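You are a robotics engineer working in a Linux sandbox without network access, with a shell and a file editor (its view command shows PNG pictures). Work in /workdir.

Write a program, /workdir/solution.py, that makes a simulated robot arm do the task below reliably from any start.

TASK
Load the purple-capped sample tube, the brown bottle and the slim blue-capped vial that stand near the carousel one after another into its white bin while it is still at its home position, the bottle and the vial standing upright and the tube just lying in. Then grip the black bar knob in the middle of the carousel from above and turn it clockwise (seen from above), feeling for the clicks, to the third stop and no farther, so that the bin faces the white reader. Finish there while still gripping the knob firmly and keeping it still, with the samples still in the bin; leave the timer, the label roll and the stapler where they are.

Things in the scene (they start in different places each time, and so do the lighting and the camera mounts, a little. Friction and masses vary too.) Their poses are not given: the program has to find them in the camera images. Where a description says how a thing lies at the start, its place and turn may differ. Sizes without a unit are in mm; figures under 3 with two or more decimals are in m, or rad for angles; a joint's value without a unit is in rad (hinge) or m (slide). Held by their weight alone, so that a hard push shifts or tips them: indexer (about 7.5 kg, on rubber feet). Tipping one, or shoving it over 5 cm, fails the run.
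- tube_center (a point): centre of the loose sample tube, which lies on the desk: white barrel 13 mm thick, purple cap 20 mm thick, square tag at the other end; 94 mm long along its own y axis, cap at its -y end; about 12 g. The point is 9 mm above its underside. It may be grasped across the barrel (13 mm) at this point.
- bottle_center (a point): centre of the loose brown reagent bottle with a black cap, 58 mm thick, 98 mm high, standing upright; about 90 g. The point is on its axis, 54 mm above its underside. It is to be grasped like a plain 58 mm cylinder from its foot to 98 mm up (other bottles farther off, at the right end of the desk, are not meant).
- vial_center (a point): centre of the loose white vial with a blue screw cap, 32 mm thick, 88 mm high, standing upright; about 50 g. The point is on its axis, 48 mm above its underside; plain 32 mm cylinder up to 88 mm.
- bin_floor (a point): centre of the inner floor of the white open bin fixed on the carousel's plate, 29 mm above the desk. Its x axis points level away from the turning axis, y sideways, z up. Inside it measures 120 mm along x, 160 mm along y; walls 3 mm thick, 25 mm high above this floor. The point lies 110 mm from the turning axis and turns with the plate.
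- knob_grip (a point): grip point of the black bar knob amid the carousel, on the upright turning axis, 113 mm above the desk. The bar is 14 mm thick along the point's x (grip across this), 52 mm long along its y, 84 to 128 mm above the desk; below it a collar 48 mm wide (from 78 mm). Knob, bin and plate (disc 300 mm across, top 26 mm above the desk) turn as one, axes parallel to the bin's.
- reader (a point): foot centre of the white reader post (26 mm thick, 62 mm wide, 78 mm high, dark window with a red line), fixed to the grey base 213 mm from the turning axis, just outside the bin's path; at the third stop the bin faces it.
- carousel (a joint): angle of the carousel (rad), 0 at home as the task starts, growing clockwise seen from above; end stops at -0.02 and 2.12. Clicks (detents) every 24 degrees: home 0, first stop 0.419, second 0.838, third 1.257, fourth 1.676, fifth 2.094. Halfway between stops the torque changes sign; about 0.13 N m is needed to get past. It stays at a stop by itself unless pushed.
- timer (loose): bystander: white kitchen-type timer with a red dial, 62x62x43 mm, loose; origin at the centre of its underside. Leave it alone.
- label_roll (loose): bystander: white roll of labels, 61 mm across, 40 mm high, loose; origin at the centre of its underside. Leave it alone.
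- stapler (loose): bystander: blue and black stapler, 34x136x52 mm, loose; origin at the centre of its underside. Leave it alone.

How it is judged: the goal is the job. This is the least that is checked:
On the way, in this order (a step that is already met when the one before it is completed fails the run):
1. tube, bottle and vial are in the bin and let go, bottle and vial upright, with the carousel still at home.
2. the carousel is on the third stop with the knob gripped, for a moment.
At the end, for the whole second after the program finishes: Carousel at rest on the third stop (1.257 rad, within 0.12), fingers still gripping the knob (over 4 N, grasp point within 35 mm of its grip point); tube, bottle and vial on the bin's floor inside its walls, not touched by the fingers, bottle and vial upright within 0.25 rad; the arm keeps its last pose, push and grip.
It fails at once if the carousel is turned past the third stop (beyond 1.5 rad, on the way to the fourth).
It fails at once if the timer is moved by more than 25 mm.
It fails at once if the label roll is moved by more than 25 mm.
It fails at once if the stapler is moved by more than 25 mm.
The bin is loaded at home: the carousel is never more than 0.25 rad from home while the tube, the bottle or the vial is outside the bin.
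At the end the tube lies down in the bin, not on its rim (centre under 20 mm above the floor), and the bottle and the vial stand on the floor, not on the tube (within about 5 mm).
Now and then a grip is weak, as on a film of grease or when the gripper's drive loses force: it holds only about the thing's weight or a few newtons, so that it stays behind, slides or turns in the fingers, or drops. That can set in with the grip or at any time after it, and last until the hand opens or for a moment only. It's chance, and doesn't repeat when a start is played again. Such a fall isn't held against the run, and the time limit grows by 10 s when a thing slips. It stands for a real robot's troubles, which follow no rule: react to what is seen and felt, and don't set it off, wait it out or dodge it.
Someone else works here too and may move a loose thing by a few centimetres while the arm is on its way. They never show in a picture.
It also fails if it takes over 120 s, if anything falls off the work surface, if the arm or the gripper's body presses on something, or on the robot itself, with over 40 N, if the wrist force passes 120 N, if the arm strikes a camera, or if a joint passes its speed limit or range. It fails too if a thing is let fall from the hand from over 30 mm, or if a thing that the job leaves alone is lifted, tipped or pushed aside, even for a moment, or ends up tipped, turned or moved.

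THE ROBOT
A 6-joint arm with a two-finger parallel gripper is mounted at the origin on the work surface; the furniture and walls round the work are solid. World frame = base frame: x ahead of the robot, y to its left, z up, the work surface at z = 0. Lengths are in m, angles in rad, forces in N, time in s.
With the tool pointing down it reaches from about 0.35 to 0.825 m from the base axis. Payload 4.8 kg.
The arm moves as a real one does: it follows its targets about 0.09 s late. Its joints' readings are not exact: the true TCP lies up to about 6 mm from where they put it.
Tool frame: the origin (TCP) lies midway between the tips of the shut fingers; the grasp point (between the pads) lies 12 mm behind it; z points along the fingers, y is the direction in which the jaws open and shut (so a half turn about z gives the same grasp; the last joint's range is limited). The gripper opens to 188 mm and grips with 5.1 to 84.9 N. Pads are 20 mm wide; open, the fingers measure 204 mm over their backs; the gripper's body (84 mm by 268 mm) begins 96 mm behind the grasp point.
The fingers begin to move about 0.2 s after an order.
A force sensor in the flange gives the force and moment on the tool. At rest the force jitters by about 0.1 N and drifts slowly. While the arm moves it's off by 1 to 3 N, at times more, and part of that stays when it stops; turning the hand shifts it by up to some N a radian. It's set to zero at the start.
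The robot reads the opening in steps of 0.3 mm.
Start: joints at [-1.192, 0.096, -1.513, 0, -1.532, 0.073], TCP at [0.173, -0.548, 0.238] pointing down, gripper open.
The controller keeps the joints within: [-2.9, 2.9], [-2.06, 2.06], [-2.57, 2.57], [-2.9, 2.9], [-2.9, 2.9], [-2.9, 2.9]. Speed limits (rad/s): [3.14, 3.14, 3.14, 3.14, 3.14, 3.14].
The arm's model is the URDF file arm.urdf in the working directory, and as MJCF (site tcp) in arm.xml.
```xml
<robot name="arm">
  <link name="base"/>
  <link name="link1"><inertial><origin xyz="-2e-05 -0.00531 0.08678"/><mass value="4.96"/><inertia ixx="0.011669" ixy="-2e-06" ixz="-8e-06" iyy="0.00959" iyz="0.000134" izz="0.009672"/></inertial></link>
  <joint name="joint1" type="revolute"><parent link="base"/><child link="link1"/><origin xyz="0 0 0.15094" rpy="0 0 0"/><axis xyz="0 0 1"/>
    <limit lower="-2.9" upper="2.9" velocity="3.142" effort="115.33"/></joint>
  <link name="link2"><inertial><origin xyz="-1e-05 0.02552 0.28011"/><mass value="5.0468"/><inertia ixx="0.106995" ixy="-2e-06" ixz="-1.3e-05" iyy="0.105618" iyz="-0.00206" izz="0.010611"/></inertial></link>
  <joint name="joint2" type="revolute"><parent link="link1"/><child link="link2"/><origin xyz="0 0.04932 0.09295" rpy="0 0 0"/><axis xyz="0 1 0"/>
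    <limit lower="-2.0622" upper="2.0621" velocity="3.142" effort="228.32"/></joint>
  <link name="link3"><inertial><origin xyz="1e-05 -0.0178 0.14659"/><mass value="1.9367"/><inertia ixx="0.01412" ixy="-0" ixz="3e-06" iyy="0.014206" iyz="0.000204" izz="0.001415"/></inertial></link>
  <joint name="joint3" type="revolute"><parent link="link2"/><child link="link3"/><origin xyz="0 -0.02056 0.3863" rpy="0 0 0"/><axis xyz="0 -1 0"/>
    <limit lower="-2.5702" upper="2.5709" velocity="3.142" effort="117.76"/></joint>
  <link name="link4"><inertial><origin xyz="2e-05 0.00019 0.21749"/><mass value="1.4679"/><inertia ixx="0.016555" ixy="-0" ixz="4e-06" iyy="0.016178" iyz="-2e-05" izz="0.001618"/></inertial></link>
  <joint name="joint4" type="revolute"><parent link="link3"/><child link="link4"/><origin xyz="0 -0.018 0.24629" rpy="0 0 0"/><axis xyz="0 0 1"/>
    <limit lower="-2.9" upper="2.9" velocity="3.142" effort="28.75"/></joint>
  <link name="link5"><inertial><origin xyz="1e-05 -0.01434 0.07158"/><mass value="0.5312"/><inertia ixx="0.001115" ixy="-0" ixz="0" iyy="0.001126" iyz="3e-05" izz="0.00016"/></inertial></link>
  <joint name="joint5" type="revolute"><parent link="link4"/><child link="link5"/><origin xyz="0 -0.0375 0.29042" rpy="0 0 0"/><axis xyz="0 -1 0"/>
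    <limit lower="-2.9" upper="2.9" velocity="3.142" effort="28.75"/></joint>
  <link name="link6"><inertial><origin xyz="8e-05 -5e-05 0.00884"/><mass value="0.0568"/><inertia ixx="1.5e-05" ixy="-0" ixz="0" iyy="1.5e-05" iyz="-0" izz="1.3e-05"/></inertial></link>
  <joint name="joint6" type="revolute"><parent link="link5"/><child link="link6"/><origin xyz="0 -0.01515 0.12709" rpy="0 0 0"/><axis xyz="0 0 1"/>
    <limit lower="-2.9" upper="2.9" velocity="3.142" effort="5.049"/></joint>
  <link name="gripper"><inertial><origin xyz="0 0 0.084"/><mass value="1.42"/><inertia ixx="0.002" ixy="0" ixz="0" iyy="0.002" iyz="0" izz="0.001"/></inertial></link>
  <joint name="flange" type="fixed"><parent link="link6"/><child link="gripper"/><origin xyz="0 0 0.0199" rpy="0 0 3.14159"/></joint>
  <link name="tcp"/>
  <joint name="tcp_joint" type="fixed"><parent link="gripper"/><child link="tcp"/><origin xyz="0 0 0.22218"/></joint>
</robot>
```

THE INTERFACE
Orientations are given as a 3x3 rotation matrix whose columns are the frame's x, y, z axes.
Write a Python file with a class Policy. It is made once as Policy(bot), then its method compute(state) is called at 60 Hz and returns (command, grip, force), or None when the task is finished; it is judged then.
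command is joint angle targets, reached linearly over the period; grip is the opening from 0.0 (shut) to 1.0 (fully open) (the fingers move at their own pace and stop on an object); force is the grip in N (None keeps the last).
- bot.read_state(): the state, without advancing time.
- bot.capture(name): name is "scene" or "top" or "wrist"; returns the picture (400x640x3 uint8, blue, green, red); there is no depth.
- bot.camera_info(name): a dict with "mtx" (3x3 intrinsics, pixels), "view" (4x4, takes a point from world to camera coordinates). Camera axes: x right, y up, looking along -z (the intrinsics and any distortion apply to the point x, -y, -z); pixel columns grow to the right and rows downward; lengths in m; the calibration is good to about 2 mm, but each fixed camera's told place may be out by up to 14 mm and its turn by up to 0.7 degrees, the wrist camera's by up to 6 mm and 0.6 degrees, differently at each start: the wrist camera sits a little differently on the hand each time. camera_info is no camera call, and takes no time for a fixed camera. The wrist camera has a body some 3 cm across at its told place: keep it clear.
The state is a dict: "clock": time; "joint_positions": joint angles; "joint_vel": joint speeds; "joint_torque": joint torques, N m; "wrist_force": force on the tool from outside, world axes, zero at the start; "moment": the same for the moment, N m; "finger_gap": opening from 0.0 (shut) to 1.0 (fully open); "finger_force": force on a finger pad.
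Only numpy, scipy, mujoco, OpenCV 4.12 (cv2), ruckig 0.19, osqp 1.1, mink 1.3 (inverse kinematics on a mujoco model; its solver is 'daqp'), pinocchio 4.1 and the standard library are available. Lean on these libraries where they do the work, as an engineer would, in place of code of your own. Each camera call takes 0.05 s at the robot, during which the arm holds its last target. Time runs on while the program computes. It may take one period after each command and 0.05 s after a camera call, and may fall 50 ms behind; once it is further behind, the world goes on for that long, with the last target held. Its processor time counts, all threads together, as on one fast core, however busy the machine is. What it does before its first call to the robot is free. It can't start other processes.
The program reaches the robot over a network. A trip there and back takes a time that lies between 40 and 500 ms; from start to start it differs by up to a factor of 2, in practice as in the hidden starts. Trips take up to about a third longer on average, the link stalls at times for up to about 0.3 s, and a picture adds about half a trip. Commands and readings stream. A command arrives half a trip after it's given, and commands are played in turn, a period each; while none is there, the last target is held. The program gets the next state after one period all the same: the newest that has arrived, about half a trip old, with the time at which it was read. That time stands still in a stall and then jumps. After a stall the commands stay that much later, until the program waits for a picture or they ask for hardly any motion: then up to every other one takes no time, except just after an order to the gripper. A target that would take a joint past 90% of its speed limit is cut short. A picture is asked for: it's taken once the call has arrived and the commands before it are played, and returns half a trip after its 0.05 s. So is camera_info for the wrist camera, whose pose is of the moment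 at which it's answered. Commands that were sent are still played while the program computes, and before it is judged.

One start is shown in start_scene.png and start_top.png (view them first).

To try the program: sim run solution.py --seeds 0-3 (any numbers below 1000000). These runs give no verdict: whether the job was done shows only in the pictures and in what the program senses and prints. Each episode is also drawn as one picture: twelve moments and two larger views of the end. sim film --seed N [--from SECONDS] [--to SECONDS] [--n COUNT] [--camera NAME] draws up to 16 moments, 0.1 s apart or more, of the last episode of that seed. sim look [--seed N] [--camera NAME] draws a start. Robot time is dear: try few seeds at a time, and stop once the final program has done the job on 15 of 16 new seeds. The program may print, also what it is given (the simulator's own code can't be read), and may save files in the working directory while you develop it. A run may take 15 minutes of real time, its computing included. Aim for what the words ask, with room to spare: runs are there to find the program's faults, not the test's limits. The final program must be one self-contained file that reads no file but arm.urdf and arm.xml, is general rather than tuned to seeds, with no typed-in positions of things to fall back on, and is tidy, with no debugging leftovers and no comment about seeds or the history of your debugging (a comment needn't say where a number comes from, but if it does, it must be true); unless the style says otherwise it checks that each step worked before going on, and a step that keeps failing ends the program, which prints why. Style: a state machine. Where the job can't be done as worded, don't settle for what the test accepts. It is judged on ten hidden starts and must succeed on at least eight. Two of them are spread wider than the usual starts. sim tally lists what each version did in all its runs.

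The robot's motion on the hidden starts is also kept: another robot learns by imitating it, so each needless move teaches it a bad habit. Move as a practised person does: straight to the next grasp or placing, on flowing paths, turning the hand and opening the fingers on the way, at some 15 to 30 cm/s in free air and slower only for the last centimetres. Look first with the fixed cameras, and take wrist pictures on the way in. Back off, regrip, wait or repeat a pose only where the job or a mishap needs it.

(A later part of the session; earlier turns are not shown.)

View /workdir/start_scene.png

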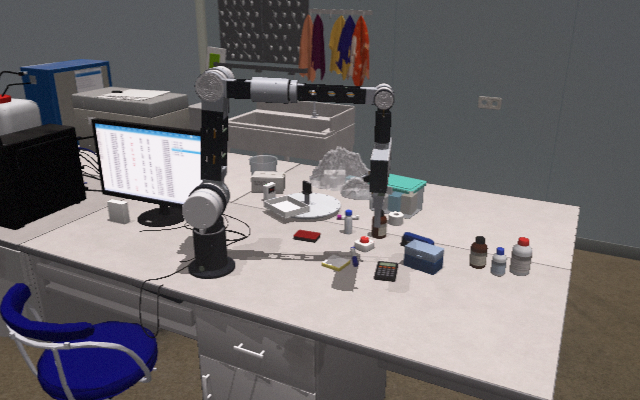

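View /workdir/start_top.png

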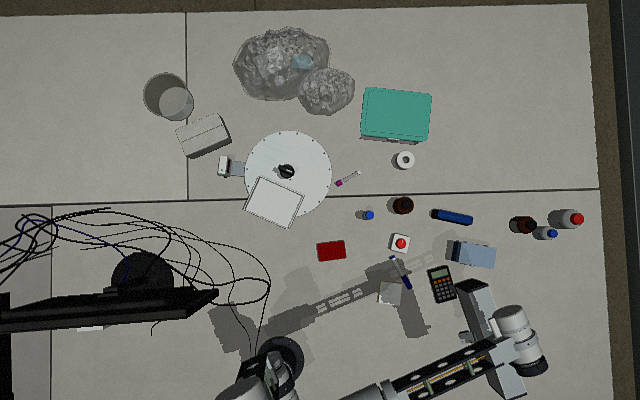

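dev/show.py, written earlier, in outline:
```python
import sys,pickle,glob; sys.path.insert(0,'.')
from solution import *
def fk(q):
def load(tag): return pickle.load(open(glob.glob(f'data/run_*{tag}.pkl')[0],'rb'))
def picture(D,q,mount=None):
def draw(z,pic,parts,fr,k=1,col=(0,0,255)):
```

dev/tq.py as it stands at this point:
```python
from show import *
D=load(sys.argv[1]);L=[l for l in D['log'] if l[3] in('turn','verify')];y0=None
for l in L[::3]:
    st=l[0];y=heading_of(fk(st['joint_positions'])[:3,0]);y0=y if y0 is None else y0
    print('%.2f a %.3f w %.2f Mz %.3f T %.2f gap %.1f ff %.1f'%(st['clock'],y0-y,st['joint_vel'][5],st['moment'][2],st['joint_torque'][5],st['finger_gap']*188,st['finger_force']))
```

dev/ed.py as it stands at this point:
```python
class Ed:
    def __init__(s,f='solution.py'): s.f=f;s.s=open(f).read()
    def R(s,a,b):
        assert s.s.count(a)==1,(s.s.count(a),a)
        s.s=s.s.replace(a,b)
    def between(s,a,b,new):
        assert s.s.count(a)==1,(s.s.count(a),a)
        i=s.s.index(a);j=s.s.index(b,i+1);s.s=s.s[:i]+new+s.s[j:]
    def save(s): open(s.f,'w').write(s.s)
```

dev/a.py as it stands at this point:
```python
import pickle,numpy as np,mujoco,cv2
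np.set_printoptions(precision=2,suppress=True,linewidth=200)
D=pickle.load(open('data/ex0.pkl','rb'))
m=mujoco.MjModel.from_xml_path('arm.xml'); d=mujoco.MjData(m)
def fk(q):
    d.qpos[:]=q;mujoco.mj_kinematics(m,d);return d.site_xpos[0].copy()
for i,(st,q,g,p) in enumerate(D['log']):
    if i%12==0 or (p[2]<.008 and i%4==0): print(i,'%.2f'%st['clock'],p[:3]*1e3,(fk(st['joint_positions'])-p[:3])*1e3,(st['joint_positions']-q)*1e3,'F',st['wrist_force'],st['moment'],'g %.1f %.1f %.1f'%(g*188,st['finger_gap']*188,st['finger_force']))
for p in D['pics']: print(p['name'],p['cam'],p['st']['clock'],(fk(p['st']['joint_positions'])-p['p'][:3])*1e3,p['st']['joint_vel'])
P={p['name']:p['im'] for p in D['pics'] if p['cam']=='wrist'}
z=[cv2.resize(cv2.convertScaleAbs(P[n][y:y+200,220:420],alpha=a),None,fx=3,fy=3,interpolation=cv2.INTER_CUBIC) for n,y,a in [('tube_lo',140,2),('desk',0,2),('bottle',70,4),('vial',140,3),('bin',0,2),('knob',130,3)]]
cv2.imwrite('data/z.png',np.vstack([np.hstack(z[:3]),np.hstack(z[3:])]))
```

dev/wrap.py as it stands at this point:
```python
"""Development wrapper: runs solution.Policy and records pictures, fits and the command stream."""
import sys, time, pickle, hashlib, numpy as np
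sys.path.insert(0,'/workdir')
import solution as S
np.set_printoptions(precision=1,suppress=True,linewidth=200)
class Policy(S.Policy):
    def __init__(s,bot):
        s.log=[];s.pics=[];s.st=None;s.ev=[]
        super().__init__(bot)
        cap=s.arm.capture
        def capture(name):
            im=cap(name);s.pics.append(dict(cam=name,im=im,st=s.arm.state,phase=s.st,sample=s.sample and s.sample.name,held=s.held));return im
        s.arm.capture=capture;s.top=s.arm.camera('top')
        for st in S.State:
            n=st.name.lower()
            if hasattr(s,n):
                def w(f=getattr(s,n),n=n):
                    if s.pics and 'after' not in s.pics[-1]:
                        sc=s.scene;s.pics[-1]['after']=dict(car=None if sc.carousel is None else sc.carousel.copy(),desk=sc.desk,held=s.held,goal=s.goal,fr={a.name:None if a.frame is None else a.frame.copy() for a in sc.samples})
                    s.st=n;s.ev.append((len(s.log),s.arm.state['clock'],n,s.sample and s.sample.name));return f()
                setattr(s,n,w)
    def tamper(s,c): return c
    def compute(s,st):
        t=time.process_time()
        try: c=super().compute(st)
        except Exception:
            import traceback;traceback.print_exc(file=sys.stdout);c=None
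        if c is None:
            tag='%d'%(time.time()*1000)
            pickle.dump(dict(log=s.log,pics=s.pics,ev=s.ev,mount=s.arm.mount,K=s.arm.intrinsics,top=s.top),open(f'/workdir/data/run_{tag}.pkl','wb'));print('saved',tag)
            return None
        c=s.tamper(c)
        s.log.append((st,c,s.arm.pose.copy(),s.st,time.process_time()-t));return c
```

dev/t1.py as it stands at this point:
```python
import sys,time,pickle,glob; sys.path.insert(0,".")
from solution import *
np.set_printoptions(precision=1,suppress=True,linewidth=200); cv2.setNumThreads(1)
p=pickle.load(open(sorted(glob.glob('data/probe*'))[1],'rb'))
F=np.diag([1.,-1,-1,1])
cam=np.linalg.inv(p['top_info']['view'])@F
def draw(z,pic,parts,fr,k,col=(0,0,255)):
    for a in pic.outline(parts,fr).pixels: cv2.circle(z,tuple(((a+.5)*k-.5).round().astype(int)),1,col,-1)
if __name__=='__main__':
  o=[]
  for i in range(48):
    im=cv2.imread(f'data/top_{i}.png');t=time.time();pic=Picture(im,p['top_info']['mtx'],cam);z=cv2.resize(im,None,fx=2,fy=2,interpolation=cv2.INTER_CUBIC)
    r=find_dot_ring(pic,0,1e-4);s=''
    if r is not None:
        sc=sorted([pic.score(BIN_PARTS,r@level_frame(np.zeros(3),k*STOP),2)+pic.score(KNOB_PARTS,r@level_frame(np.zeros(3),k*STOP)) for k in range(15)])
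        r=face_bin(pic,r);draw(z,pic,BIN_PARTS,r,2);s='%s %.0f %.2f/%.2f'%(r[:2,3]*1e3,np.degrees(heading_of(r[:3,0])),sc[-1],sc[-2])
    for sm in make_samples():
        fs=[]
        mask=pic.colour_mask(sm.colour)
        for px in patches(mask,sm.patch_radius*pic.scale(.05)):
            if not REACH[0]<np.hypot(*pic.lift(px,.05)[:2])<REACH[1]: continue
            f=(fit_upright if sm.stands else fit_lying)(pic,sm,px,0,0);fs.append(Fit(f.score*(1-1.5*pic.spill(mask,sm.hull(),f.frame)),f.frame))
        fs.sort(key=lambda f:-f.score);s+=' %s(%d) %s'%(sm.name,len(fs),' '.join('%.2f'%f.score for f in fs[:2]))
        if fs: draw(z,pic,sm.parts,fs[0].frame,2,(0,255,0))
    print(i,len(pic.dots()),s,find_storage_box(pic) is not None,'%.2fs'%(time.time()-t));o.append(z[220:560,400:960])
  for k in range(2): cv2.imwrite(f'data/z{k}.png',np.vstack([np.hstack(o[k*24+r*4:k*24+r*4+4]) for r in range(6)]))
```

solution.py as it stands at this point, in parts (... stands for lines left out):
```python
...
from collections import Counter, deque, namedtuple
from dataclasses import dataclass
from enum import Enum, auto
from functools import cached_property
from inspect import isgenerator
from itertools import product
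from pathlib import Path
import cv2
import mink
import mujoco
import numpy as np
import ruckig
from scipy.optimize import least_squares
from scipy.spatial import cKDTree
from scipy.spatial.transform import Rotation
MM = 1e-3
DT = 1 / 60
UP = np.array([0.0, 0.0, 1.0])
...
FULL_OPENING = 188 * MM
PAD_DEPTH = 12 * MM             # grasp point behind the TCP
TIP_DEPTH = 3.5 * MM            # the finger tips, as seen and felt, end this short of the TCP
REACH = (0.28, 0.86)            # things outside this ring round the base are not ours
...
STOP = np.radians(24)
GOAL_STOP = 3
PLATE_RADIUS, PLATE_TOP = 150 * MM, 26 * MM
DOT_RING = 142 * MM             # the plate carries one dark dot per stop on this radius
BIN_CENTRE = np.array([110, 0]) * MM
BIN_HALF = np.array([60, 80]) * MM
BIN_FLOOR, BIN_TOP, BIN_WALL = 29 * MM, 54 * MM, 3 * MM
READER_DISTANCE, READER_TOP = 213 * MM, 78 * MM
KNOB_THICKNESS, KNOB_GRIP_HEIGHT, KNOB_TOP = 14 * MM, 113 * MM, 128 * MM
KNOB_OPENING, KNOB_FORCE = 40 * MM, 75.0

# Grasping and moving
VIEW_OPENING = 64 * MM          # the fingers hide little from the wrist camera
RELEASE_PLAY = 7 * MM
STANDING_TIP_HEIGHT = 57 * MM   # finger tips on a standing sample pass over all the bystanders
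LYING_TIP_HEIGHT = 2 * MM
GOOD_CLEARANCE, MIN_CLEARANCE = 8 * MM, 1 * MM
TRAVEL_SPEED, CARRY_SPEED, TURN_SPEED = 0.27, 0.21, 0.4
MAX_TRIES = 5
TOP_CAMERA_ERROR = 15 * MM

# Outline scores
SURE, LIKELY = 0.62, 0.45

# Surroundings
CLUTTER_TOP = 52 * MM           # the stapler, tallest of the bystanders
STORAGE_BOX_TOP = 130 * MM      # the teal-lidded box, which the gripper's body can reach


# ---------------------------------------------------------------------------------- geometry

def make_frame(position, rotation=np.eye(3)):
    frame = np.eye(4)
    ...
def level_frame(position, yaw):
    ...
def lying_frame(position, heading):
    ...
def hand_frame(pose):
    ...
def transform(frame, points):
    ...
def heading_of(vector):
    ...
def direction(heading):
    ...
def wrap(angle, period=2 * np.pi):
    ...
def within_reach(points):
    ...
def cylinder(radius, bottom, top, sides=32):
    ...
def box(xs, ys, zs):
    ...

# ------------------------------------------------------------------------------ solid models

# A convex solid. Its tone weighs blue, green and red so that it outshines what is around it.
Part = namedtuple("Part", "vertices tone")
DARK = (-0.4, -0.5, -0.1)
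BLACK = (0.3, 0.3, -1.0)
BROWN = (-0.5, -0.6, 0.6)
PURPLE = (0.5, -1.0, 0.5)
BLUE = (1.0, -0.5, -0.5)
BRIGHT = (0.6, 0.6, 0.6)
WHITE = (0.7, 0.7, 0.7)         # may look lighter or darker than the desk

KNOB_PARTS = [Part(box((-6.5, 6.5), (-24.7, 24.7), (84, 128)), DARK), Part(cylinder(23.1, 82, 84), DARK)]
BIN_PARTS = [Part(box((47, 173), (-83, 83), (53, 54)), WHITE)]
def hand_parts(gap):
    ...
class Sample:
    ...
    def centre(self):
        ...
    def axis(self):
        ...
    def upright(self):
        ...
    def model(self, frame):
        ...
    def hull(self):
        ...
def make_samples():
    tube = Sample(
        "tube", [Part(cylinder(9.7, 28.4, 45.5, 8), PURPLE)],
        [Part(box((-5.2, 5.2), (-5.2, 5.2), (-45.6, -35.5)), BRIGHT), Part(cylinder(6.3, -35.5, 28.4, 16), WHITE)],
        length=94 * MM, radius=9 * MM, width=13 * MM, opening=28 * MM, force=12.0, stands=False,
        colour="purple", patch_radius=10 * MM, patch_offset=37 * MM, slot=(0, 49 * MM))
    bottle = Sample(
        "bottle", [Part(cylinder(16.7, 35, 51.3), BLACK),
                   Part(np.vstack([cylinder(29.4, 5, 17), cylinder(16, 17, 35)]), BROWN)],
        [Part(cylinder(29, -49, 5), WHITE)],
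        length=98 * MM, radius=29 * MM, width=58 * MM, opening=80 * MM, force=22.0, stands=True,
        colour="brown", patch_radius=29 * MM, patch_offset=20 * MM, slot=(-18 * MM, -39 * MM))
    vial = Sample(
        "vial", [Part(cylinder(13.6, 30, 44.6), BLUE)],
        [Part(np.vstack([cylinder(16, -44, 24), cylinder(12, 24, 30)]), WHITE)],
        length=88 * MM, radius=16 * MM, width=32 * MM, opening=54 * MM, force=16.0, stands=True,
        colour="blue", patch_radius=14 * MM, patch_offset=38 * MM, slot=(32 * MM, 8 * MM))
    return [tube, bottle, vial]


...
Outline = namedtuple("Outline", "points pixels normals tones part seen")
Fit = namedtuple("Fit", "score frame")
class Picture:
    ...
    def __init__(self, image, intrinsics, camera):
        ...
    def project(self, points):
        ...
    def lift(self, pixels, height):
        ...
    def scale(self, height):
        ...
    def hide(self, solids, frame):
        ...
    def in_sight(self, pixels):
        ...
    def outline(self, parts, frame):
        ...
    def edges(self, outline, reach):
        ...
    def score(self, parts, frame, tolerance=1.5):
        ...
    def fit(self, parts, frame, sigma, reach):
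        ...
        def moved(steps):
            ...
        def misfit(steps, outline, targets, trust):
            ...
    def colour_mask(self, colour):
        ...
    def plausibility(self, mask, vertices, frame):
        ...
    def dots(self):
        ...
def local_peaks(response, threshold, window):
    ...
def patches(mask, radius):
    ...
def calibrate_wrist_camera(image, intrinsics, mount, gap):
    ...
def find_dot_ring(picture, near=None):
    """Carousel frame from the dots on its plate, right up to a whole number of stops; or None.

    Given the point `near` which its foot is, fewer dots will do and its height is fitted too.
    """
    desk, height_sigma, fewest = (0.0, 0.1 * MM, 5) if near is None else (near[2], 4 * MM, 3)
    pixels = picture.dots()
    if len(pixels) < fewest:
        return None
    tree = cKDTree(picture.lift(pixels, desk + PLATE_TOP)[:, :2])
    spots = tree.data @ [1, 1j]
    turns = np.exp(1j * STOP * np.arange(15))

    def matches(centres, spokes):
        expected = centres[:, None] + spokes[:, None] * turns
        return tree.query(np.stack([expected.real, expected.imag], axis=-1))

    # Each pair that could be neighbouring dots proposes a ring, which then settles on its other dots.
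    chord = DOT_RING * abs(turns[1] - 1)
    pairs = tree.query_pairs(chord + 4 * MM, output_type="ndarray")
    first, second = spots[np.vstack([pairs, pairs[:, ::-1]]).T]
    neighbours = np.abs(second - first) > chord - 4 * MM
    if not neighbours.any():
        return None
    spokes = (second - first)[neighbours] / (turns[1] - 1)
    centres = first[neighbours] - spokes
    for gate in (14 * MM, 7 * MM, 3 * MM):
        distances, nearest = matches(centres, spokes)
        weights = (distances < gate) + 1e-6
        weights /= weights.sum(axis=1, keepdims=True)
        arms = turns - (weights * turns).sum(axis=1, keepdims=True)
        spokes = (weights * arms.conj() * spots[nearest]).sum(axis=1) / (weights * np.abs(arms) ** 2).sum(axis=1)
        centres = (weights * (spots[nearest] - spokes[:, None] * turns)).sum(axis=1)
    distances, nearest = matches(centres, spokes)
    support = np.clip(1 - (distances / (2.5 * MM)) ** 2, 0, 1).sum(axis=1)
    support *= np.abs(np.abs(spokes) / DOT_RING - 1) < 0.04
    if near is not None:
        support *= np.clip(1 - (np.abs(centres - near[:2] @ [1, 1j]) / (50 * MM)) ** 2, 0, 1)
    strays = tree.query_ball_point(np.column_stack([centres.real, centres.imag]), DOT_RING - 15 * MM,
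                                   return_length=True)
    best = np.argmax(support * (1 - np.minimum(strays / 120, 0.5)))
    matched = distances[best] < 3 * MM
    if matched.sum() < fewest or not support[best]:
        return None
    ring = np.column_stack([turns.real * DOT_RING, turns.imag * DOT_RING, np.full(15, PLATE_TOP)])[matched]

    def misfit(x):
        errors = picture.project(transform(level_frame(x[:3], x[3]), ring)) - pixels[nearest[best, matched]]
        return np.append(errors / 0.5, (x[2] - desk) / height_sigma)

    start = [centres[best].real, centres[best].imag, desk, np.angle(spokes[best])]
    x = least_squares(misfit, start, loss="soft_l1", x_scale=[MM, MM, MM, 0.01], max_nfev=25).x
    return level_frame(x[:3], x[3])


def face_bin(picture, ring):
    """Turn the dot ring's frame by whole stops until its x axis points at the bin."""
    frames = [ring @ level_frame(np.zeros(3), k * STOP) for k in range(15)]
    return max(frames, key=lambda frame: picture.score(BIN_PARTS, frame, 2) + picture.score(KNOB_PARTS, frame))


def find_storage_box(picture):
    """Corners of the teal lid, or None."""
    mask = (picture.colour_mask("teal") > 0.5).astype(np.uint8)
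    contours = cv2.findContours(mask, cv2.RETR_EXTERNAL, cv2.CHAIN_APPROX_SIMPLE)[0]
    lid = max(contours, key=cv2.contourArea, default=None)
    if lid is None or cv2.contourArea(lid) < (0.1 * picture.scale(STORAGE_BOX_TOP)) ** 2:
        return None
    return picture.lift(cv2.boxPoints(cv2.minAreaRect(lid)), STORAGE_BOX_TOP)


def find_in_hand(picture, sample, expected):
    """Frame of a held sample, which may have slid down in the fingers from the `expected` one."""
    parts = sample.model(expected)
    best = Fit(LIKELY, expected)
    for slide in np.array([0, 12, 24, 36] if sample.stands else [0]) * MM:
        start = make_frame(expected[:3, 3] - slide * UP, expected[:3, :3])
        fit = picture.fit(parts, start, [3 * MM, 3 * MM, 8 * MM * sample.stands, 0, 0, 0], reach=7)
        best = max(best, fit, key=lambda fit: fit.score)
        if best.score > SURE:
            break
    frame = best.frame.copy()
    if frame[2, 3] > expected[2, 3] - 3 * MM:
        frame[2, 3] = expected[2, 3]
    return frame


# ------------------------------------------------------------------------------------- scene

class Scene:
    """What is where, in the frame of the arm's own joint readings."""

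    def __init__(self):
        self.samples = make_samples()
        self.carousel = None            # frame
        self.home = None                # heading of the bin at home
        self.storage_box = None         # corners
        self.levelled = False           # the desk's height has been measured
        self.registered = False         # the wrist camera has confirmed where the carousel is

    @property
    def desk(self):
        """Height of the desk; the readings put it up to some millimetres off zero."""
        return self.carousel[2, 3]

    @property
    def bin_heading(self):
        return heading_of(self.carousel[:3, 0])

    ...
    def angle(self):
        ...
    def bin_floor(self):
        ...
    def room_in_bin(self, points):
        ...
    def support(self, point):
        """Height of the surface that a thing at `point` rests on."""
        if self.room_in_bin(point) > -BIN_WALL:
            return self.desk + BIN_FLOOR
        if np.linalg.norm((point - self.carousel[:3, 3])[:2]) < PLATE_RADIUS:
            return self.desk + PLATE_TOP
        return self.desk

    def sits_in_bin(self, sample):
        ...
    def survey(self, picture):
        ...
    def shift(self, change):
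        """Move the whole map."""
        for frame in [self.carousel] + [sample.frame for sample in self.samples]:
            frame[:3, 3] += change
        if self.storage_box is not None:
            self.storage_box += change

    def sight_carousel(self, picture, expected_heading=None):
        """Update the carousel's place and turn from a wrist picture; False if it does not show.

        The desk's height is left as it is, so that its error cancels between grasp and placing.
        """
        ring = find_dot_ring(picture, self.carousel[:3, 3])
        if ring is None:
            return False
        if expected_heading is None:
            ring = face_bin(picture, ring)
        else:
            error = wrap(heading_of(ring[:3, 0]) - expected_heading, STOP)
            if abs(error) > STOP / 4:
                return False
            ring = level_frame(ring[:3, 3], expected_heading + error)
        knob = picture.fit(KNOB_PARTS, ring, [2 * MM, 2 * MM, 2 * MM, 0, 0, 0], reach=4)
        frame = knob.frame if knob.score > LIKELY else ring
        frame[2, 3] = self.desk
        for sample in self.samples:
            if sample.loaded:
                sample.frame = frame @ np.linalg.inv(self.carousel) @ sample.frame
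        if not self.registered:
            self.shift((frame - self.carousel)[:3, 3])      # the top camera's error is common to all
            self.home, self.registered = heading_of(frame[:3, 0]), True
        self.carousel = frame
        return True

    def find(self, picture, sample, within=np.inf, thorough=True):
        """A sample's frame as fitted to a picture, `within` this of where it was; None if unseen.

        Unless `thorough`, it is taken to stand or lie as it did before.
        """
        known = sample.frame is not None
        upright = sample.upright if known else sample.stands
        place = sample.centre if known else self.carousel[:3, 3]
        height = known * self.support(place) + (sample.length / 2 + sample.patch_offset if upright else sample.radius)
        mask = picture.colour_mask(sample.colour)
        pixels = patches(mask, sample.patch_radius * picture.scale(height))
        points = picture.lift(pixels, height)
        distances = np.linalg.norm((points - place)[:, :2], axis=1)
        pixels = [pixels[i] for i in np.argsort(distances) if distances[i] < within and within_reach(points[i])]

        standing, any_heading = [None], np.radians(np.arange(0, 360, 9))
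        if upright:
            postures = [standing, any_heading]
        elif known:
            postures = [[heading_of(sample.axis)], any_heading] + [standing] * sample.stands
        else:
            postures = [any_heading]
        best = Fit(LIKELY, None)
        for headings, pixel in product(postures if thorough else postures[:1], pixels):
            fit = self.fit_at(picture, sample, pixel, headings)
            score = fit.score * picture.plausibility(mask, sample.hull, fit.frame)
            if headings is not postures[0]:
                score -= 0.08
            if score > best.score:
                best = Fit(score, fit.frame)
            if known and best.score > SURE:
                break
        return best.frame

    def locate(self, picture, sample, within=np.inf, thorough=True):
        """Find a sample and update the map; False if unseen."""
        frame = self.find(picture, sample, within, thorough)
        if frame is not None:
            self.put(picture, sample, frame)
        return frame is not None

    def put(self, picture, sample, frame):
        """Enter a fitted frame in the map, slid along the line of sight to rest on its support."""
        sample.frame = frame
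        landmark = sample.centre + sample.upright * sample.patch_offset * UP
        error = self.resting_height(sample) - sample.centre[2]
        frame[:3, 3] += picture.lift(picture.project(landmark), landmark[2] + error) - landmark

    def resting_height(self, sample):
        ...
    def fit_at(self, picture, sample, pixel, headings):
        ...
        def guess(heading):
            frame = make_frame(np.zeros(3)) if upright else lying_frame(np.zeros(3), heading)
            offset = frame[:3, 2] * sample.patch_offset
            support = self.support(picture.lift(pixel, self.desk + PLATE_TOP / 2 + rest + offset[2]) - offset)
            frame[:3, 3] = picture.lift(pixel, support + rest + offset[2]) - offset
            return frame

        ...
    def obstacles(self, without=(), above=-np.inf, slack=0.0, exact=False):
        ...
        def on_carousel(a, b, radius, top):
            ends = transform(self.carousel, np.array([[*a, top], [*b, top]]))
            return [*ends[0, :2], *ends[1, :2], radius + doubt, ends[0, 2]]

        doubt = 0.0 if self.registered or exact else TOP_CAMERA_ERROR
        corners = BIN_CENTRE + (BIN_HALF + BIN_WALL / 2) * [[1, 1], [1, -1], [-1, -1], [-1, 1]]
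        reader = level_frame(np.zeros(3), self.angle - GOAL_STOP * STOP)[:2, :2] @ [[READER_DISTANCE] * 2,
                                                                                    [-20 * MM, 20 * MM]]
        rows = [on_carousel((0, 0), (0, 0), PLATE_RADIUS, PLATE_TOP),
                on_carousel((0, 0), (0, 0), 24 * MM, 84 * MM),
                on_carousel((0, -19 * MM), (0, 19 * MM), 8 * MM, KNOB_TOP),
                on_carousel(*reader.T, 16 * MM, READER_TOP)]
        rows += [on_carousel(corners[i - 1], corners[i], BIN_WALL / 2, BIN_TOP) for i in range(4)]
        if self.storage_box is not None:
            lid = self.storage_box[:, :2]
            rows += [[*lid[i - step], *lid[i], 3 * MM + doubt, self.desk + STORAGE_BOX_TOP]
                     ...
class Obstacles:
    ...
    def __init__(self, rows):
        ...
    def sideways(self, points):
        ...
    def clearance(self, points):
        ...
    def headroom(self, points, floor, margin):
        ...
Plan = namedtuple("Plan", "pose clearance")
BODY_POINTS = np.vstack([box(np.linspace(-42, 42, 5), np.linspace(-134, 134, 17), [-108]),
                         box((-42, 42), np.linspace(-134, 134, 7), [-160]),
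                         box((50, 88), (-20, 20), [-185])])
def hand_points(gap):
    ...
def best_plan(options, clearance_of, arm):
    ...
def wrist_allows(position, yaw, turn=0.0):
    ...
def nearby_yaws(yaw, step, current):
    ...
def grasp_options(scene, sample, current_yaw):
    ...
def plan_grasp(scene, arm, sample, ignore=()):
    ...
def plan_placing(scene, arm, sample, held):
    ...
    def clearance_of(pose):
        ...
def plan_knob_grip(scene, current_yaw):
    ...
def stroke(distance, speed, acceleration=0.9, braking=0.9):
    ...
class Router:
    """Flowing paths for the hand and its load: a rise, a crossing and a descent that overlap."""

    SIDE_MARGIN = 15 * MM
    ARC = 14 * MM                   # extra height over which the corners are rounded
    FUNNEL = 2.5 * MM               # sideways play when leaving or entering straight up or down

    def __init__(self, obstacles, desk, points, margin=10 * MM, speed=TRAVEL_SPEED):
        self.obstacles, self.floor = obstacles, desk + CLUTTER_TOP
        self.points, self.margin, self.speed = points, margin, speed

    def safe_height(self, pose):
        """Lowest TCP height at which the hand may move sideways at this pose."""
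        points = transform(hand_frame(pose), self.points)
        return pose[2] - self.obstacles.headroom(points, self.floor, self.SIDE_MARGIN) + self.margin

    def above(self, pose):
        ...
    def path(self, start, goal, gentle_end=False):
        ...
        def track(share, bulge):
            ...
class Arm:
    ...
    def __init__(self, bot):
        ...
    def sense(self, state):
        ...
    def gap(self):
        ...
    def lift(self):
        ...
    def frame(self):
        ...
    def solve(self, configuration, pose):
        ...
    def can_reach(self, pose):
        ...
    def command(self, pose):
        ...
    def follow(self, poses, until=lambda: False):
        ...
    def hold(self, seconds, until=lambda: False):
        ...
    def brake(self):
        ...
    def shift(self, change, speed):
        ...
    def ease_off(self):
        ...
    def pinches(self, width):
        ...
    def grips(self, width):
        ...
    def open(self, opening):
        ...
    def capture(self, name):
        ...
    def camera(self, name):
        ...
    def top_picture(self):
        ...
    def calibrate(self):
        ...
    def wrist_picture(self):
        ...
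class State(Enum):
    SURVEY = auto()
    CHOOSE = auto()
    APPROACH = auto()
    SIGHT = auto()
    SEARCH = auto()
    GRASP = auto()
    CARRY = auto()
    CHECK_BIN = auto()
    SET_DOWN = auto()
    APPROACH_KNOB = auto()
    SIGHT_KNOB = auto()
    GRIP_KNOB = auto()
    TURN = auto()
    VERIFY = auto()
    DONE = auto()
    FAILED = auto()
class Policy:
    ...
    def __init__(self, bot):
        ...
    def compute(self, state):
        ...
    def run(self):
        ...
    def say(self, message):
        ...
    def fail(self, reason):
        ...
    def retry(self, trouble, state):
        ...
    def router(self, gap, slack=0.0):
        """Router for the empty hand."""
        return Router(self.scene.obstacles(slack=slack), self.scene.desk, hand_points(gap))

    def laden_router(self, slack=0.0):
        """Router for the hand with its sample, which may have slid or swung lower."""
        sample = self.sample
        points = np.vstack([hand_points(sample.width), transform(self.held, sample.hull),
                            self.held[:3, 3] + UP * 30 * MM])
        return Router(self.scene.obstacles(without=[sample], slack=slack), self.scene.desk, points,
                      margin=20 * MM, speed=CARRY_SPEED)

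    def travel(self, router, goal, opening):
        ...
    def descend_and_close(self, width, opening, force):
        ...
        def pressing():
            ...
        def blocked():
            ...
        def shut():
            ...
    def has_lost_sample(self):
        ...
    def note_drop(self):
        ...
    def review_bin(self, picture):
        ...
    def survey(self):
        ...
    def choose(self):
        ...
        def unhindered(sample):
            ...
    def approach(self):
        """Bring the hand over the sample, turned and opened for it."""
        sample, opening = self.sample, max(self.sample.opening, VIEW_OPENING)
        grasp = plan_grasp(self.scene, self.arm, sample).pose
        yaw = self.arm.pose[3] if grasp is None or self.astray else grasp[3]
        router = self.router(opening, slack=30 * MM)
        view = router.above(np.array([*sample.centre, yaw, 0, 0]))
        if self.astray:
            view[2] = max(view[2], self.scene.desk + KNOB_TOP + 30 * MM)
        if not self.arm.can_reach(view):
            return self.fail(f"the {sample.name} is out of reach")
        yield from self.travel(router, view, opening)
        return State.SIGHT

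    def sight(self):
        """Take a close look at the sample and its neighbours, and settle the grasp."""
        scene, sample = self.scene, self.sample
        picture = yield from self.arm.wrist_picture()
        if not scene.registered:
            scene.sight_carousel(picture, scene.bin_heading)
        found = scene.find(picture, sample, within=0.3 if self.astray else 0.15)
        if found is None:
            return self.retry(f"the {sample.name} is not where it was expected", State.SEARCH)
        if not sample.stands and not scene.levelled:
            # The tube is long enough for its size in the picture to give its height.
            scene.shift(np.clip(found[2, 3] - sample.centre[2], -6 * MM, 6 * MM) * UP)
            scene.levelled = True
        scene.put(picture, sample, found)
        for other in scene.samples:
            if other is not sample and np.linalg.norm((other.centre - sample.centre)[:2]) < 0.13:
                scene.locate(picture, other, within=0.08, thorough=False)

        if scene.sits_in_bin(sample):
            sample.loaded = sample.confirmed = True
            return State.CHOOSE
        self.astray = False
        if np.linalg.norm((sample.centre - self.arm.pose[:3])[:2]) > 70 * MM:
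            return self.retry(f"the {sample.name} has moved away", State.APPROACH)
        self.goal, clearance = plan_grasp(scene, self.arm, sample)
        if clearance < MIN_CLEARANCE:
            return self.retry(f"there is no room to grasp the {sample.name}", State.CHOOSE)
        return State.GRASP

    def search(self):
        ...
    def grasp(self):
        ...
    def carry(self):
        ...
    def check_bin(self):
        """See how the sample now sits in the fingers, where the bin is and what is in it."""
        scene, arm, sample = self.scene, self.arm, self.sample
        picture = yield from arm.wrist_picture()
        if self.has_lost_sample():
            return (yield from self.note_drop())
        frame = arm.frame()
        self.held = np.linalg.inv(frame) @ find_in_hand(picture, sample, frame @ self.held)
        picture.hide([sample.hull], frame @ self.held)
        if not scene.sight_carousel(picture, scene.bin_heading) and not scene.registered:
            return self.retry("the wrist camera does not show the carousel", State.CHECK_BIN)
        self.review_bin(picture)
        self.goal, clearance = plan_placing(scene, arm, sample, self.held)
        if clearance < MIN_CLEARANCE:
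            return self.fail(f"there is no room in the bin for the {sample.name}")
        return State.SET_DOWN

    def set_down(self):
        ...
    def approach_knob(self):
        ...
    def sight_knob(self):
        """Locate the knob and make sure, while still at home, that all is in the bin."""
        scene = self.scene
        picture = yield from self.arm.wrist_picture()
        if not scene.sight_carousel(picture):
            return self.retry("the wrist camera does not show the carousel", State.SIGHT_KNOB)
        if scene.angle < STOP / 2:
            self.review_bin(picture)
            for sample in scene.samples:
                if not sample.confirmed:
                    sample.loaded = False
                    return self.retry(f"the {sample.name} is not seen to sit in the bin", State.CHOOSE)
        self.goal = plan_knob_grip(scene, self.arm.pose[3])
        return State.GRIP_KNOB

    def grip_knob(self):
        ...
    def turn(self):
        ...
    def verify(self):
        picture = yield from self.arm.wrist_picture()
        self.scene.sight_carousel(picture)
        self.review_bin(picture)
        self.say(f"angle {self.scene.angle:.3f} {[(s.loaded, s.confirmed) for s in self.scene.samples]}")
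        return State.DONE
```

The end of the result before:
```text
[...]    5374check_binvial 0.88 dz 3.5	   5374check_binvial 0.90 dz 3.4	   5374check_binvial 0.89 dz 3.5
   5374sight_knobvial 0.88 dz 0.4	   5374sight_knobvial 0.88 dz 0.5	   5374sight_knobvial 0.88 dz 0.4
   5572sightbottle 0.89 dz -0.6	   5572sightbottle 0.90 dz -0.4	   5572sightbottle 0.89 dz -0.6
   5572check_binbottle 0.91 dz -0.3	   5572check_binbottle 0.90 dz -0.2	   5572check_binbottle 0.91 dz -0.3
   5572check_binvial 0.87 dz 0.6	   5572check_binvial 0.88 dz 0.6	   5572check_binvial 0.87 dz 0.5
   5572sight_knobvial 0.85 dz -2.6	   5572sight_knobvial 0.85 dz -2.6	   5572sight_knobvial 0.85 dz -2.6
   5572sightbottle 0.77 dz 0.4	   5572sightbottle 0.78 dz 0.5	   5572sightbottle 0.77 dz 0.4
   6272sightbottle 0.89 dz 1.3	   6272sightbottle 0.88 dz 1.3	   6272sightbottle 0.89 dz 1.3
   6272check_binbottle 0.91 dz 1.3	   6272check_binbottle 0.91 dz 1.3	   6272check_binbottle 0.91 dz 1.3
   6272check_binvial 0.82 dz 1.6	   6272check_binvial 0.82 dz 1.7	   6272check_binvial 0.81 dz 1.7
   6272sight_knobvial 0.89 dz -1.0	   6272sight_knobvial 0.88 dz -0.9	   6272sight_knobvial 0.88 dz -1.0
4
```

```bash
cd /workdir && cat > dev/clk.py <<'E'
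from show import *
tags=sys.argv[1:];img=np.full((200*len(tags),1000,3),255,np.uint8)
for n,tag in enumerate(tags):
    D=load(tag);L=[l for l in D['log'] if l[3] in('turn',)]
    if not L: continue
    y=np.array([heading_of(fk(l[0]['joint_positions'])[:3,0]) for l in L]);a=wrap(y[0]-y);w=np.array([l[0]['joint_vel'][5] for l in L]);M=np.array([l[0]['moment'][2] for l in L]);t=np.array([l[0]['clock'] for l in L])
    k=np.r_[True,np.diff(t)>0];a,w,M,t=a[k],w[k],M[k],t[k];dw=np.gradient(w,t)
    mv=np.abs(w)>.1
    A=np.c_[np.ones_like(w),w,dw,np.sin(a/STOP*2*np.pi),np.cos(a/STOP*2*np.pi)]
    c=np.linalg.lstsq(A[mv],M[mv],rcond=None)[0];r=M-A[:,:3]@c[:3];print(tag,np.round(c,3).tolist(),'maxgap %.2f'%np.diff(t).max(),'res %.3f'%np.std((M-A@c)[mv]))
    for v,col,sc in((M-.8,(0,0,255),200),(w-.4,(0,160,0),200),(r,(255,0,0),400)):
        for x,yv in zip(a,v): cv2.circle(img,(int(20+x*720),int(200*n+100-np.clip(yv*sc,-95,95))),1,col,-1)
cv2.imwrite('data/z.png',img)
E
python dev/clk.py 5374 7385 6720 5572 6272
```

View /workdir/data/z.png

```text
5374 [0.26, 1.661, -0.039, -0.082, -0.01] maxgap 0.22 res 0.115
7385 [0.31, 1.61, -0.012, -0.081, -0.03] maxgap 0.08 res 0.138
6720 [0.535, 1.336, -0.011, -0.062, -0.054] maxgap 0.05 res 0.164
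5572 [0.116, 2.12, -0.039, 0.08, -0.064] maxgap 0.13 res 0.034
6272 [0.043, 2.067, -0.059, 0.108, -0.041] maxgap 0.13 res 0.024
```

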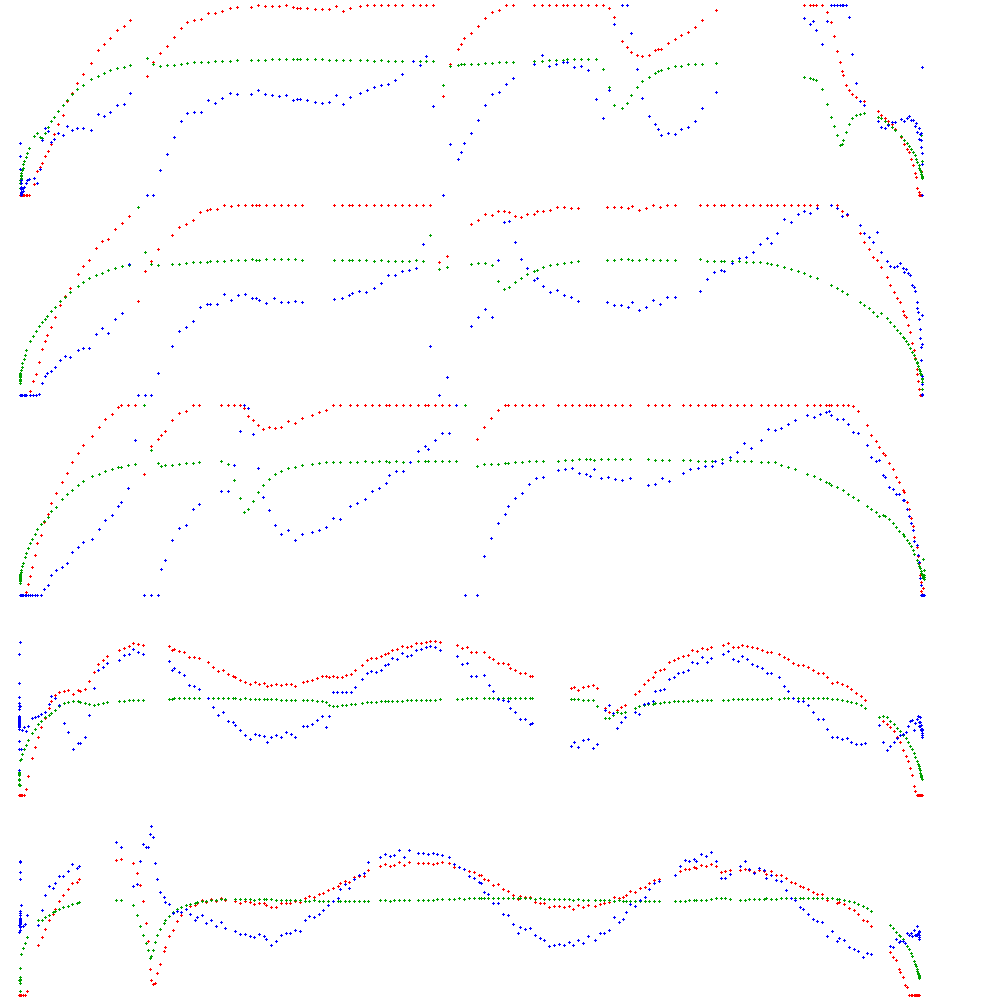

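```bash
cd /workdir && for t in 5572 6272; do python dev/tq.py $t | awk '{printf "%s/%s ", $11,$13} END{print ""}'; done
python - <<'E'
import sys; sys.path.insert(0,'dev')
from ed import Ed
e=Ed()
# bottle
e.between('    bottle = Sample(','        length=98 * MM','''    bottle = Sample(
        "bottle", [Part(cylinder(16.6, 36.5, 53), BLACK),
                   Part(np.vstack([cylinder(29.1, -49, 19.5), cylinder(16, 19.5, 36.5)]), BROWN)], [],
''')
e.R("BROWN = (-0.5, -0.6, 0.6)","BROWN = (-0.5, -0.6, 0.2)")
e.R("LYING_TIP_HEIGHT = 2 * MM","LYING_TIP_HEIGHT = 0.5 * MM")
# desk
e.R("        self.levelled = False           # the desk's height has been measured\n","")
e.between("    @property\n    def desk(self):","    @property\n    def bin_heading","")
e.R("""            return self.desk + BIN_FLOOR
""","""            return BIN_FLOOR
""")
e.R("""            return self.desk + PLATE_TOP
        return self.desk
""","""            return PLATE_TOP
        return 0.0
""")
e.R("self.desk + PLATE_TOP / 2","PLATE_TOP / 2")
e.R("self.desk + STORAGE_BOX_TOP","STORAGE_BOX_TOP")
e.R("""    def __init__(self, obstacles, desk, points, margin=10 * MM, speed=TRAVEL_SPEED):
        self.obstacles, self.floor = obstacles, desk + CLUTTER_TOP
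        self.points, self.margin, self.speed = points, margin, speed
""","""    def __init__(self, obstacles, points, margin=10 * MM, speed=TRAVEL_SPEED):
        self.obstacles, self.points, self.margin, self.speed = obstacles, points, margin, speed
""")
e.R("headroom(points, self.floor,","headroom(points, CLUTTER_TOP,")
e.R("""        return Router(self.scene.obstacles(slack=slack), self.scene.desk, hand_points(gap))""",
"""        between_tips = box([0], np.linspace(-gap, gap, 5) / 2 / MM, [-TIP_DEPTH / MM])
        return Router(self.scene.obstacles(slack=slack), np.vstack([hand_points(gap), between_tips]))""")
e.R("""slack=slack), self.scene.desk, points,
                      margin=20 * MM, speed=CARRY_SPEED)""","""slack=slack), points, 20 * MM, CARRY_SPEED)""")
e.R("self.scene.desk + KNOB_TOP","KNOB_TOP")
e.between("        found = scene.find(picture, sample, within=0.3","        for other in scene.samples:",'''        if not scene.locate(picture, sample, within=0.3 if self.astray else 0.15):
            return self.retry(f"the {sample.name} is not where it was expected", State.SEARCH)
''')
e.R("""    desk, height_sigma, fewest = (0.0, 0.1 * MM, 5) if near is None else (near[2], 4 * MM, 3)""","""    height_sigma, fewest = (0.1 * MM, 5) if near is None else (4 * MM, 3)""")
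e.R("pixels, desk + PLATE_TOP)","pixels, PLATE_TOP)")
e.R("(x[2] - desk) / height_sigma","x[2] / height_sigma")
e.R("centres[best].imag, desk,","centres[best].imag, 0.0,")
e.between("def face_bin(","def find_storage_box",'''def face_bin(picture, ring, heading=0.0, doubt=np.pi):
    """Turn the ring's frame by whole stops to face the bin, which is within `doubt` of `heading`; or None."""
    frames = [ring @ level_frame(np.zeros(3), k * STOP) for k in range(15)]
    return max((frame for frame in frames if abs(wrap(heading_of(frame[:3, 0]) - heading)) <= doubt), default=None,
               key=lambda frame: picture.score(BIN_PARTS, frame, 2) + picture.score(KNOB_PARTS, frame))


''')
e.between("    def sight_carousel(","    def find(self",'''    def move_carousel(self, frame):
        """Enter the carousel's frame; what is in the bin goes with it."""
        for sample in self.samples:
            if sample.loaded:
                sample.frame = frame @ np.linalg.inv(self.carousel) @ sample.frame
        self.carousel = frame

    def sight_carousel(self, picture, doubt=STOP / 3):
        """Update the carousel from a wrist picture; False unless it shows, turned by less than `doubt`."""
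        frame = find_dot_ring(picture, self.carousel[:3, 3])
        if frame is not None:
            frame = face_bin(picture, frame, self.bin_heading, doubt)
        if frame is None:
            return False
        knob = picture.fit(KNOB_PARTS, frame, [2 * MM, 2 * MM, 2 * MM, 0, 0, 0], reach=4)
        if knob.score > LIKELY:
            frame = knob.frame
        frame[2, 3] = 0.0
        if not self.registered:
            self.shift((frame - self.carousel)[:3, 3])      # the top camera's error is common to all
            self.home, self.registered = heading_of(frame[:3, 0]), True
        self.move_carousel(frame)
        return True

''')
e.R("scene.sight_carousel(picture, scene.bin_heading)\n","scene.sight_carousel(picture)\n")
e.R("scene.sight_carousel(picture, scene.bin_heading) and","scene.sight_carousel(picture) and")
e.R("""    def find(self, picture, sample, within=np.inf, thorough=True):
        \"\"\"A sample's frame as fitted to a picture, `within` this of where it was; None if unseen.
""","""    def locate(self, picture, sample, within=np.inf, thorough=True):
        \"\"\"Find a sample `within` this of where it was and update the map; False if unseen.
""")
e.between("            if headings is not postures[0]:","    def put(self",'''            if headings is not postures[0]:
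                score -= 0.08
            elif known and np.linalg.norm((fit.frame[:3, 3] - place)[:2]) < 15 * MM:
                score += 0.12           # less evidence is needed for what was expected
            if score > best.score:
                best = Fit(score, fit.frame)
            if known and best.score > SURE:
                break
        if best.frame is not None:
            self.put(picture, sample, best.frame)
        return best.frame is not None

''')
e.save()
for f in ('dev/wrap.py',):
    e=Ed(f);e.R("desk=sc.desk","desk=0.");e.save()
E
cat > dev/t1.py <<'E'
"""Best and runner-up scores of each sample in the top stills."""
import sys,time,pickle,glob; sys.path.insert(0,".")
from solution import *
np.set_printoptions(precision=0,suppress=True,linewidth=200); cv2.setNumThreads(1)
p=pickle.load(open(sorted(glob.glob('data/probe*'))[1],'rb'))
cam=np.linalg.inv(p['top_info']['view'])*[1,-1,-1,1]
for i in range(int(sys.argv[1]),int(sys.argv[2])):
    pic=Picture(cv2.imread(f'data/top_{i}.png'),p['top_info']['mtx'],cam);sc=Scene();t=time.time();miss=sc.survey(pic);s='%d %s %.2fs'%(i,miss,time.time()-t)
    for sm in sc.samples:
        mask=pic.colour_mask(sm.colour);fs=[];fl=[]
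        for px in patches(mask,sm.patch_radius*pic.scale(.05)):
            if not within_reach(pic.lift(px,.05)): continue
            f=sc.fit_at(pic,sm,px,[None] if sm.stands else np.radians(np.arange(0,360,9)));fs.append(f.score*pic.plausibility(mask,sm.hull,f.frame))
            if sm.stands and (sm.frame is None or np.linalg.norm(f.frame[:2,3]-sm.centre[:2])>.04):
                f=sc.fit_at(pic,sm,px,np.radians(np.arange(0,360,9)));fl.append(f.score*pic.plausibility(mask,sm.hull,f.frame))
        s+=' | %s %-14s %s'%(sm.name,' '.join('%.2f'%f for f in sorted(fs)[::-1][:2]),'L%.2f'%max(fl,default=0))
    print(s)
E
(for a in 0 12 24 36; do python dev/t1.py $a $((a+12)) > data/t$a.txt & done; wait); cat data/t0.txt data/t12.txt data/t24.txt data/t36.txt
```

```text
13.6/75.0 13.6/75.0 13.6/75.0 13.6/75.0 13.6/75.0 13.6/75.0 13.6/75.0 13.6/75.0 13.6/75.0 13.6/75.0 13.6/75.0 13.6/75.0 13.6/75.1 13.6/75.1 13.6/75.3 13.6/75.3 13.6/75.4 13.6/75.4 13.6/75.4 13.6/75.5 13.6/75.6 13.6/75.6 13.6/75.6 13.6/75.6 13.6/75.5 13.6/75.5 13.6/75.4 13.6/75.4 13.6/75.4 13.6/75.3 13.6/75.3 13.6/75.3 13.6/75.3 13.6/75.3 13.6/75.4 13.6/75.3 13.6/75.4 13.6/75.4 13.6/75.5 13.6/75.5 13.6/75.5 13.6/75.5 13.6/75.5 13.6/75.5 13.6/75.5 13.6/75.5 13.6/75.4 13.6/75.4 13.6/75.4 13.6/75.4 13.6/75.4 13.6/75.3 13.6/75.3 13.6/75.3 13.6/75.3 13.6/75.2 13.6/75.3 13.6/75.4 13.6/75.4 13.6/75.5 13.6/75.5 13.6/75.5 13.6/75.6 13.6/75.6 13.6/75.6 13.6/75.6 13.6/75.6 13.6/75.6 13.6/75.6 13.6/75.5 13.6/75.5 13.6/75.5 13.6/75.5 13.6/75.4 13.6/75.4 13.6/75.3 13.6/75.3 13.6/75.3 13.6/75.2 13.6/75.2 13.6/75.2 13.6/75.2 13.6/75.2 13.6/75.2 13.6/75.2 13.6/75.2 13.6/75.2 
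13.6/75.3 13.6/75.0 13.6/74.9 13.6/74.9 13.6/74.9 13.6/74.9 13.6/74.9 13.6/74.9 13.6/74.9 13.6/74.9 13.6/74.9 13.6/74.9 13.6/75.0 13.6/75.1 13.6/75.2 13.6/75.3 13.6/75.4 13.6/75.4 13.6/75.4 13.6/75.4 13.6/75.5 13.6/75.4 13.6/75.1 13.6/75.0 13.6/75.0 13.6/75.1 13.6/75.2 13.6/75.3 13.6/75.3 13.6/75.3 13.6/75.3 13.6/75.3 13.6/75.2 13.6/75.2 13.6/75.3 13.6/75.3 13.6/75.3 13.6/75.3 13.6/75.3 13.6/75.4 13.6/75.4 13.6/75.5 13.6/75.5 13.6/75.5 13.6/75.5 13.6/75.5 13.6/75.4 13.6/75.4 13.6/75.4 13.6/75.3 13.6/75.3 13.6/75.3 13.6/75.3 13.6/75.3 13.6/75.3 13.6/75.3 13.6/75.3 13.6/75.4 13.6/75.4 13.6/75.4 13.6/75.4 13.6/75.5 13.6/75.6 13.6/75.6 13.6/75.6 13.6/75.6 13.6/75.6 13.6/75.6 13.6/75.6 13.6/75.5 13.6/75.5 13.6/75.5 13.6/75.5 13.6/75.5 13.6/75.5 13.6/75.4 13.6/75.3 13.6/75.3 13.6/75.3 13.6/75.2 13.6/75.2 13.6/75.2 13.6/75.2 13.6/75.2 13.6/75.2 13.6/75.2 13.6/75.2 
0 [] 0.45s | tube 0.69           L0.00 | bottle 0.97 0.51      L0.60 | vial 0.95 0.57      L0.58
1 [] 0.53s | tube 0.79           L0.00 | bottle 0.91 0.46      L0.58 | vial 0.91 0.53      L0.56
2 [] 0.38s | tube 0.77           L0.00 | bottle 0.97 0.51      L0.59 | vial 0.95 0.57      L0.63
3 [] 0.42s | tube 0.72           L0.00 | bottle 0.97 0.52      L0.58 | vial 0.91 0.54      L0.63
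4 [] 0.43s | tube 0.86           L0.00 | bottle 0.95 0.54      L0.59 | vial 0.93 0.54      L0.62
5 [] 0.44s | tube 0.84           L0.00 | bottle 0.96 0.48      L0.59 | vial 0.79 0.60      L0.62
6 [] 0.43s | tube 0.82           L0.00 | bottle 0.88 0.43      L0.59 | vial 0.90 0.57      L0.62
7 [] 0.46s | tube 0.82           L0.00 | bottle 0.91 0.49      L0.59 | vial 0.95 0.57      L0.64
8 [] 0.42s | tube 0.86           L0.00 | bottle 0.95 0.48      L0.59 | vial 0.91 0.57      L0.63
9 [] 0.52s | tube 0.85           L0.00 | bottle 0.96 0.49      L0.60 | vial 0.89 0.51      L0.58
10 [] 0.36s | tube 0.78           L0.00 | bottle 0.91 0.42      L0.59 | vial 0.85 0.57      L0.60
11 [] 0.33s | tube 0.79           L0.00 | bottle 0.96 0.51      L0.59 | vial 0.92 0.52      L0.68
12 [] 0.42s | tube 0.66           L0.00 | bottle 0.94 0.47      L0.59 | vial 0.90 0.60      L0.62
13 [] 0.38s | tube 0.84           L0.00 | bottle 0.92 0.45      L0.58 | vial 0.87 0.57      L0.63
14 [] 0.48s | tube 0.76           L0.00 | bottle 0.91 0.44      L0.45 | vial 0.91 0.55      L0.49
15 [] 0.30s | tube 0.71           L0.00 | bottle 0.85 0.39      L0.60 | vial 0.83 0.57      L0.63
16 [] 0.37s | tube 0.91           L0.00 | bottle 0.96 0.51      L0.59 | vial 0.85 0.55      L0.55
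17 [] 0.40s | tube 0.72           L0.00 | bottle 0.95 0.43      L0.58 | vial 0.93 0.57      L0.50
18 [] 0.45s | tube 0.73           L0.00 | bottle 0.93 0.54      L0.58 | vial 0.89 0.52      L0.62
19 [] 0.42s | tube 0.73           L0.00 | bottle 0.91 0.46      L0.36 | vial 0.90 0.55      L0.67
20 [] 0.35s | tube 0.75           L0.00 | bottle 0.72 0.32      L0.59 | vial 0.93 0.55      L0.59
21 [] 0.39s | tube 0.70           L0.00 | bottle 0.92 0.49      L0.59 | vial 0.94 0.59      L0.65
22 [] 0.40s | tube 0.89           L0.00 | bottle 0.96 0.50      L0.66 | vial 0.84 0.56      L0.63
23 [] 0.39s | tube 0.90           L0.00 | bottle 0.96 0.50      L0.47 | vial 0.94 0.50      L0.56
24 [] 0.41s | tube 0.87           L0.00 | bottle 0.94 0.49      L0.59 | vial 0.88 0.60      L0.58
25 [] 0.37s | tube 0.85           L0.00 | bottle 0.87 0.44      L0.56 | vial 0.92 0.57      L0.62
26 [] 0.37s | tube 0.74           L0.00 | bottle 0.94 0.44      L0.57 | vial 0.92 0.52      L0.62
27 [] 0.42s | tube 0.70           L0.00 | bottle 0.88 0.44      L0.58 | vial 0.85 0.56      L0.67
28 [] 0.44s | tube 0.80           L0.00 | bottle 0.45 0.33      L0.59 | vial 0.93 0.55      L0.51
29 [] 0.45s | tube 0.77           L0.00 | bottle 0.97 0.51      L0.59 | vial 0.93 0.56      L0.61
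30 [] 0.43s | tube 0.75           L0.00 | bottle 0.95 0.46      L0.56 | vial 0.82 0.56      L0.65
31 [] 0.36s | tube 0.70           L0.00 | bottle 0.96 0.47      L0.59 | vial 0.89 0.60      L0.60
32 [] 0.41s | tube 0.82 0.43      L0.00 | bottle 0.86 0.45      L0.59 | vial 0.93 0.54      L0.68
33 [] 0.36s | tube 0.76           L0.00 | bottle 0.95 0.49      L0.59 | vial 0.91 0.56      L0.61
34 [] 0.31s | tube 0.72           L0.00 | bottle 0.91 0.39      L0.58 | vial 0.80 0.59      L0.56
35 [] 0.27s | tube 0.73           L0.00 | bottle 0.74 0.41      L0.57 | vial 0.87 0.56      L0.57
36 [] 0.44s | tube 0.70           L0.00 | bottle 0.97 0.46      L0.59 | vial 0.89 0.60      L0.65
37 [] 0.47s | tube 0.71           L0.00 | bottle 0.94 0.52      L0.59 | vial 0.92 0.56      L0.61
38 [] 0.35s | tube 0.84           L0.00 | bottle 0.83 0.47      L0.59 | vial 0.91 0.55      L0.60
39 [] 0.36s | tube 0.77           L0.00 | bottle 0.96 0.49      L0.61 | vial 0.92 0.54      L0.59
40 [] 0.48s | tube 0.77           L0.00 | bottle 0.96 0.47      L0.60 | vial 0.89 0.55      L0.59
41 [] 0.31s | tube 0.75           L0.00 | bottle 0.97 0.39      L0.59 | vial 0.91 0.65      L0.58
42 [] 0.50s | tube 0.73           L0.00 | bottle 0.85 0.47      L0.59 | vial 0.84 0.59      L0.60
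43 [] 0.43s | tube 0.67           L0.00 | bottle 0.97 0.46      L0.60 | vial 0.85 0.58      L0.57
44 [] 0.57s | tube 0.89           L0.00 | bottle 0.95 0.50      L0.57 | vial 0.92 0.51      L0.52
45 [] 0.38s | tube 0.74           L0.00 | bottle 0.93 0.56      L0.58 | vial 0.92 0.50      L0.53
46 [] 0.54s | tube 0.78           L0.00 | bottle 0.91 0.39      L0.55 | vial 0.85 0.62      L0.54
47 [] 0.44s | tube 0.84           L0.00 | bottle 0.97 0.52      L0.58 | vial 0.92 0.52      L0.58
```

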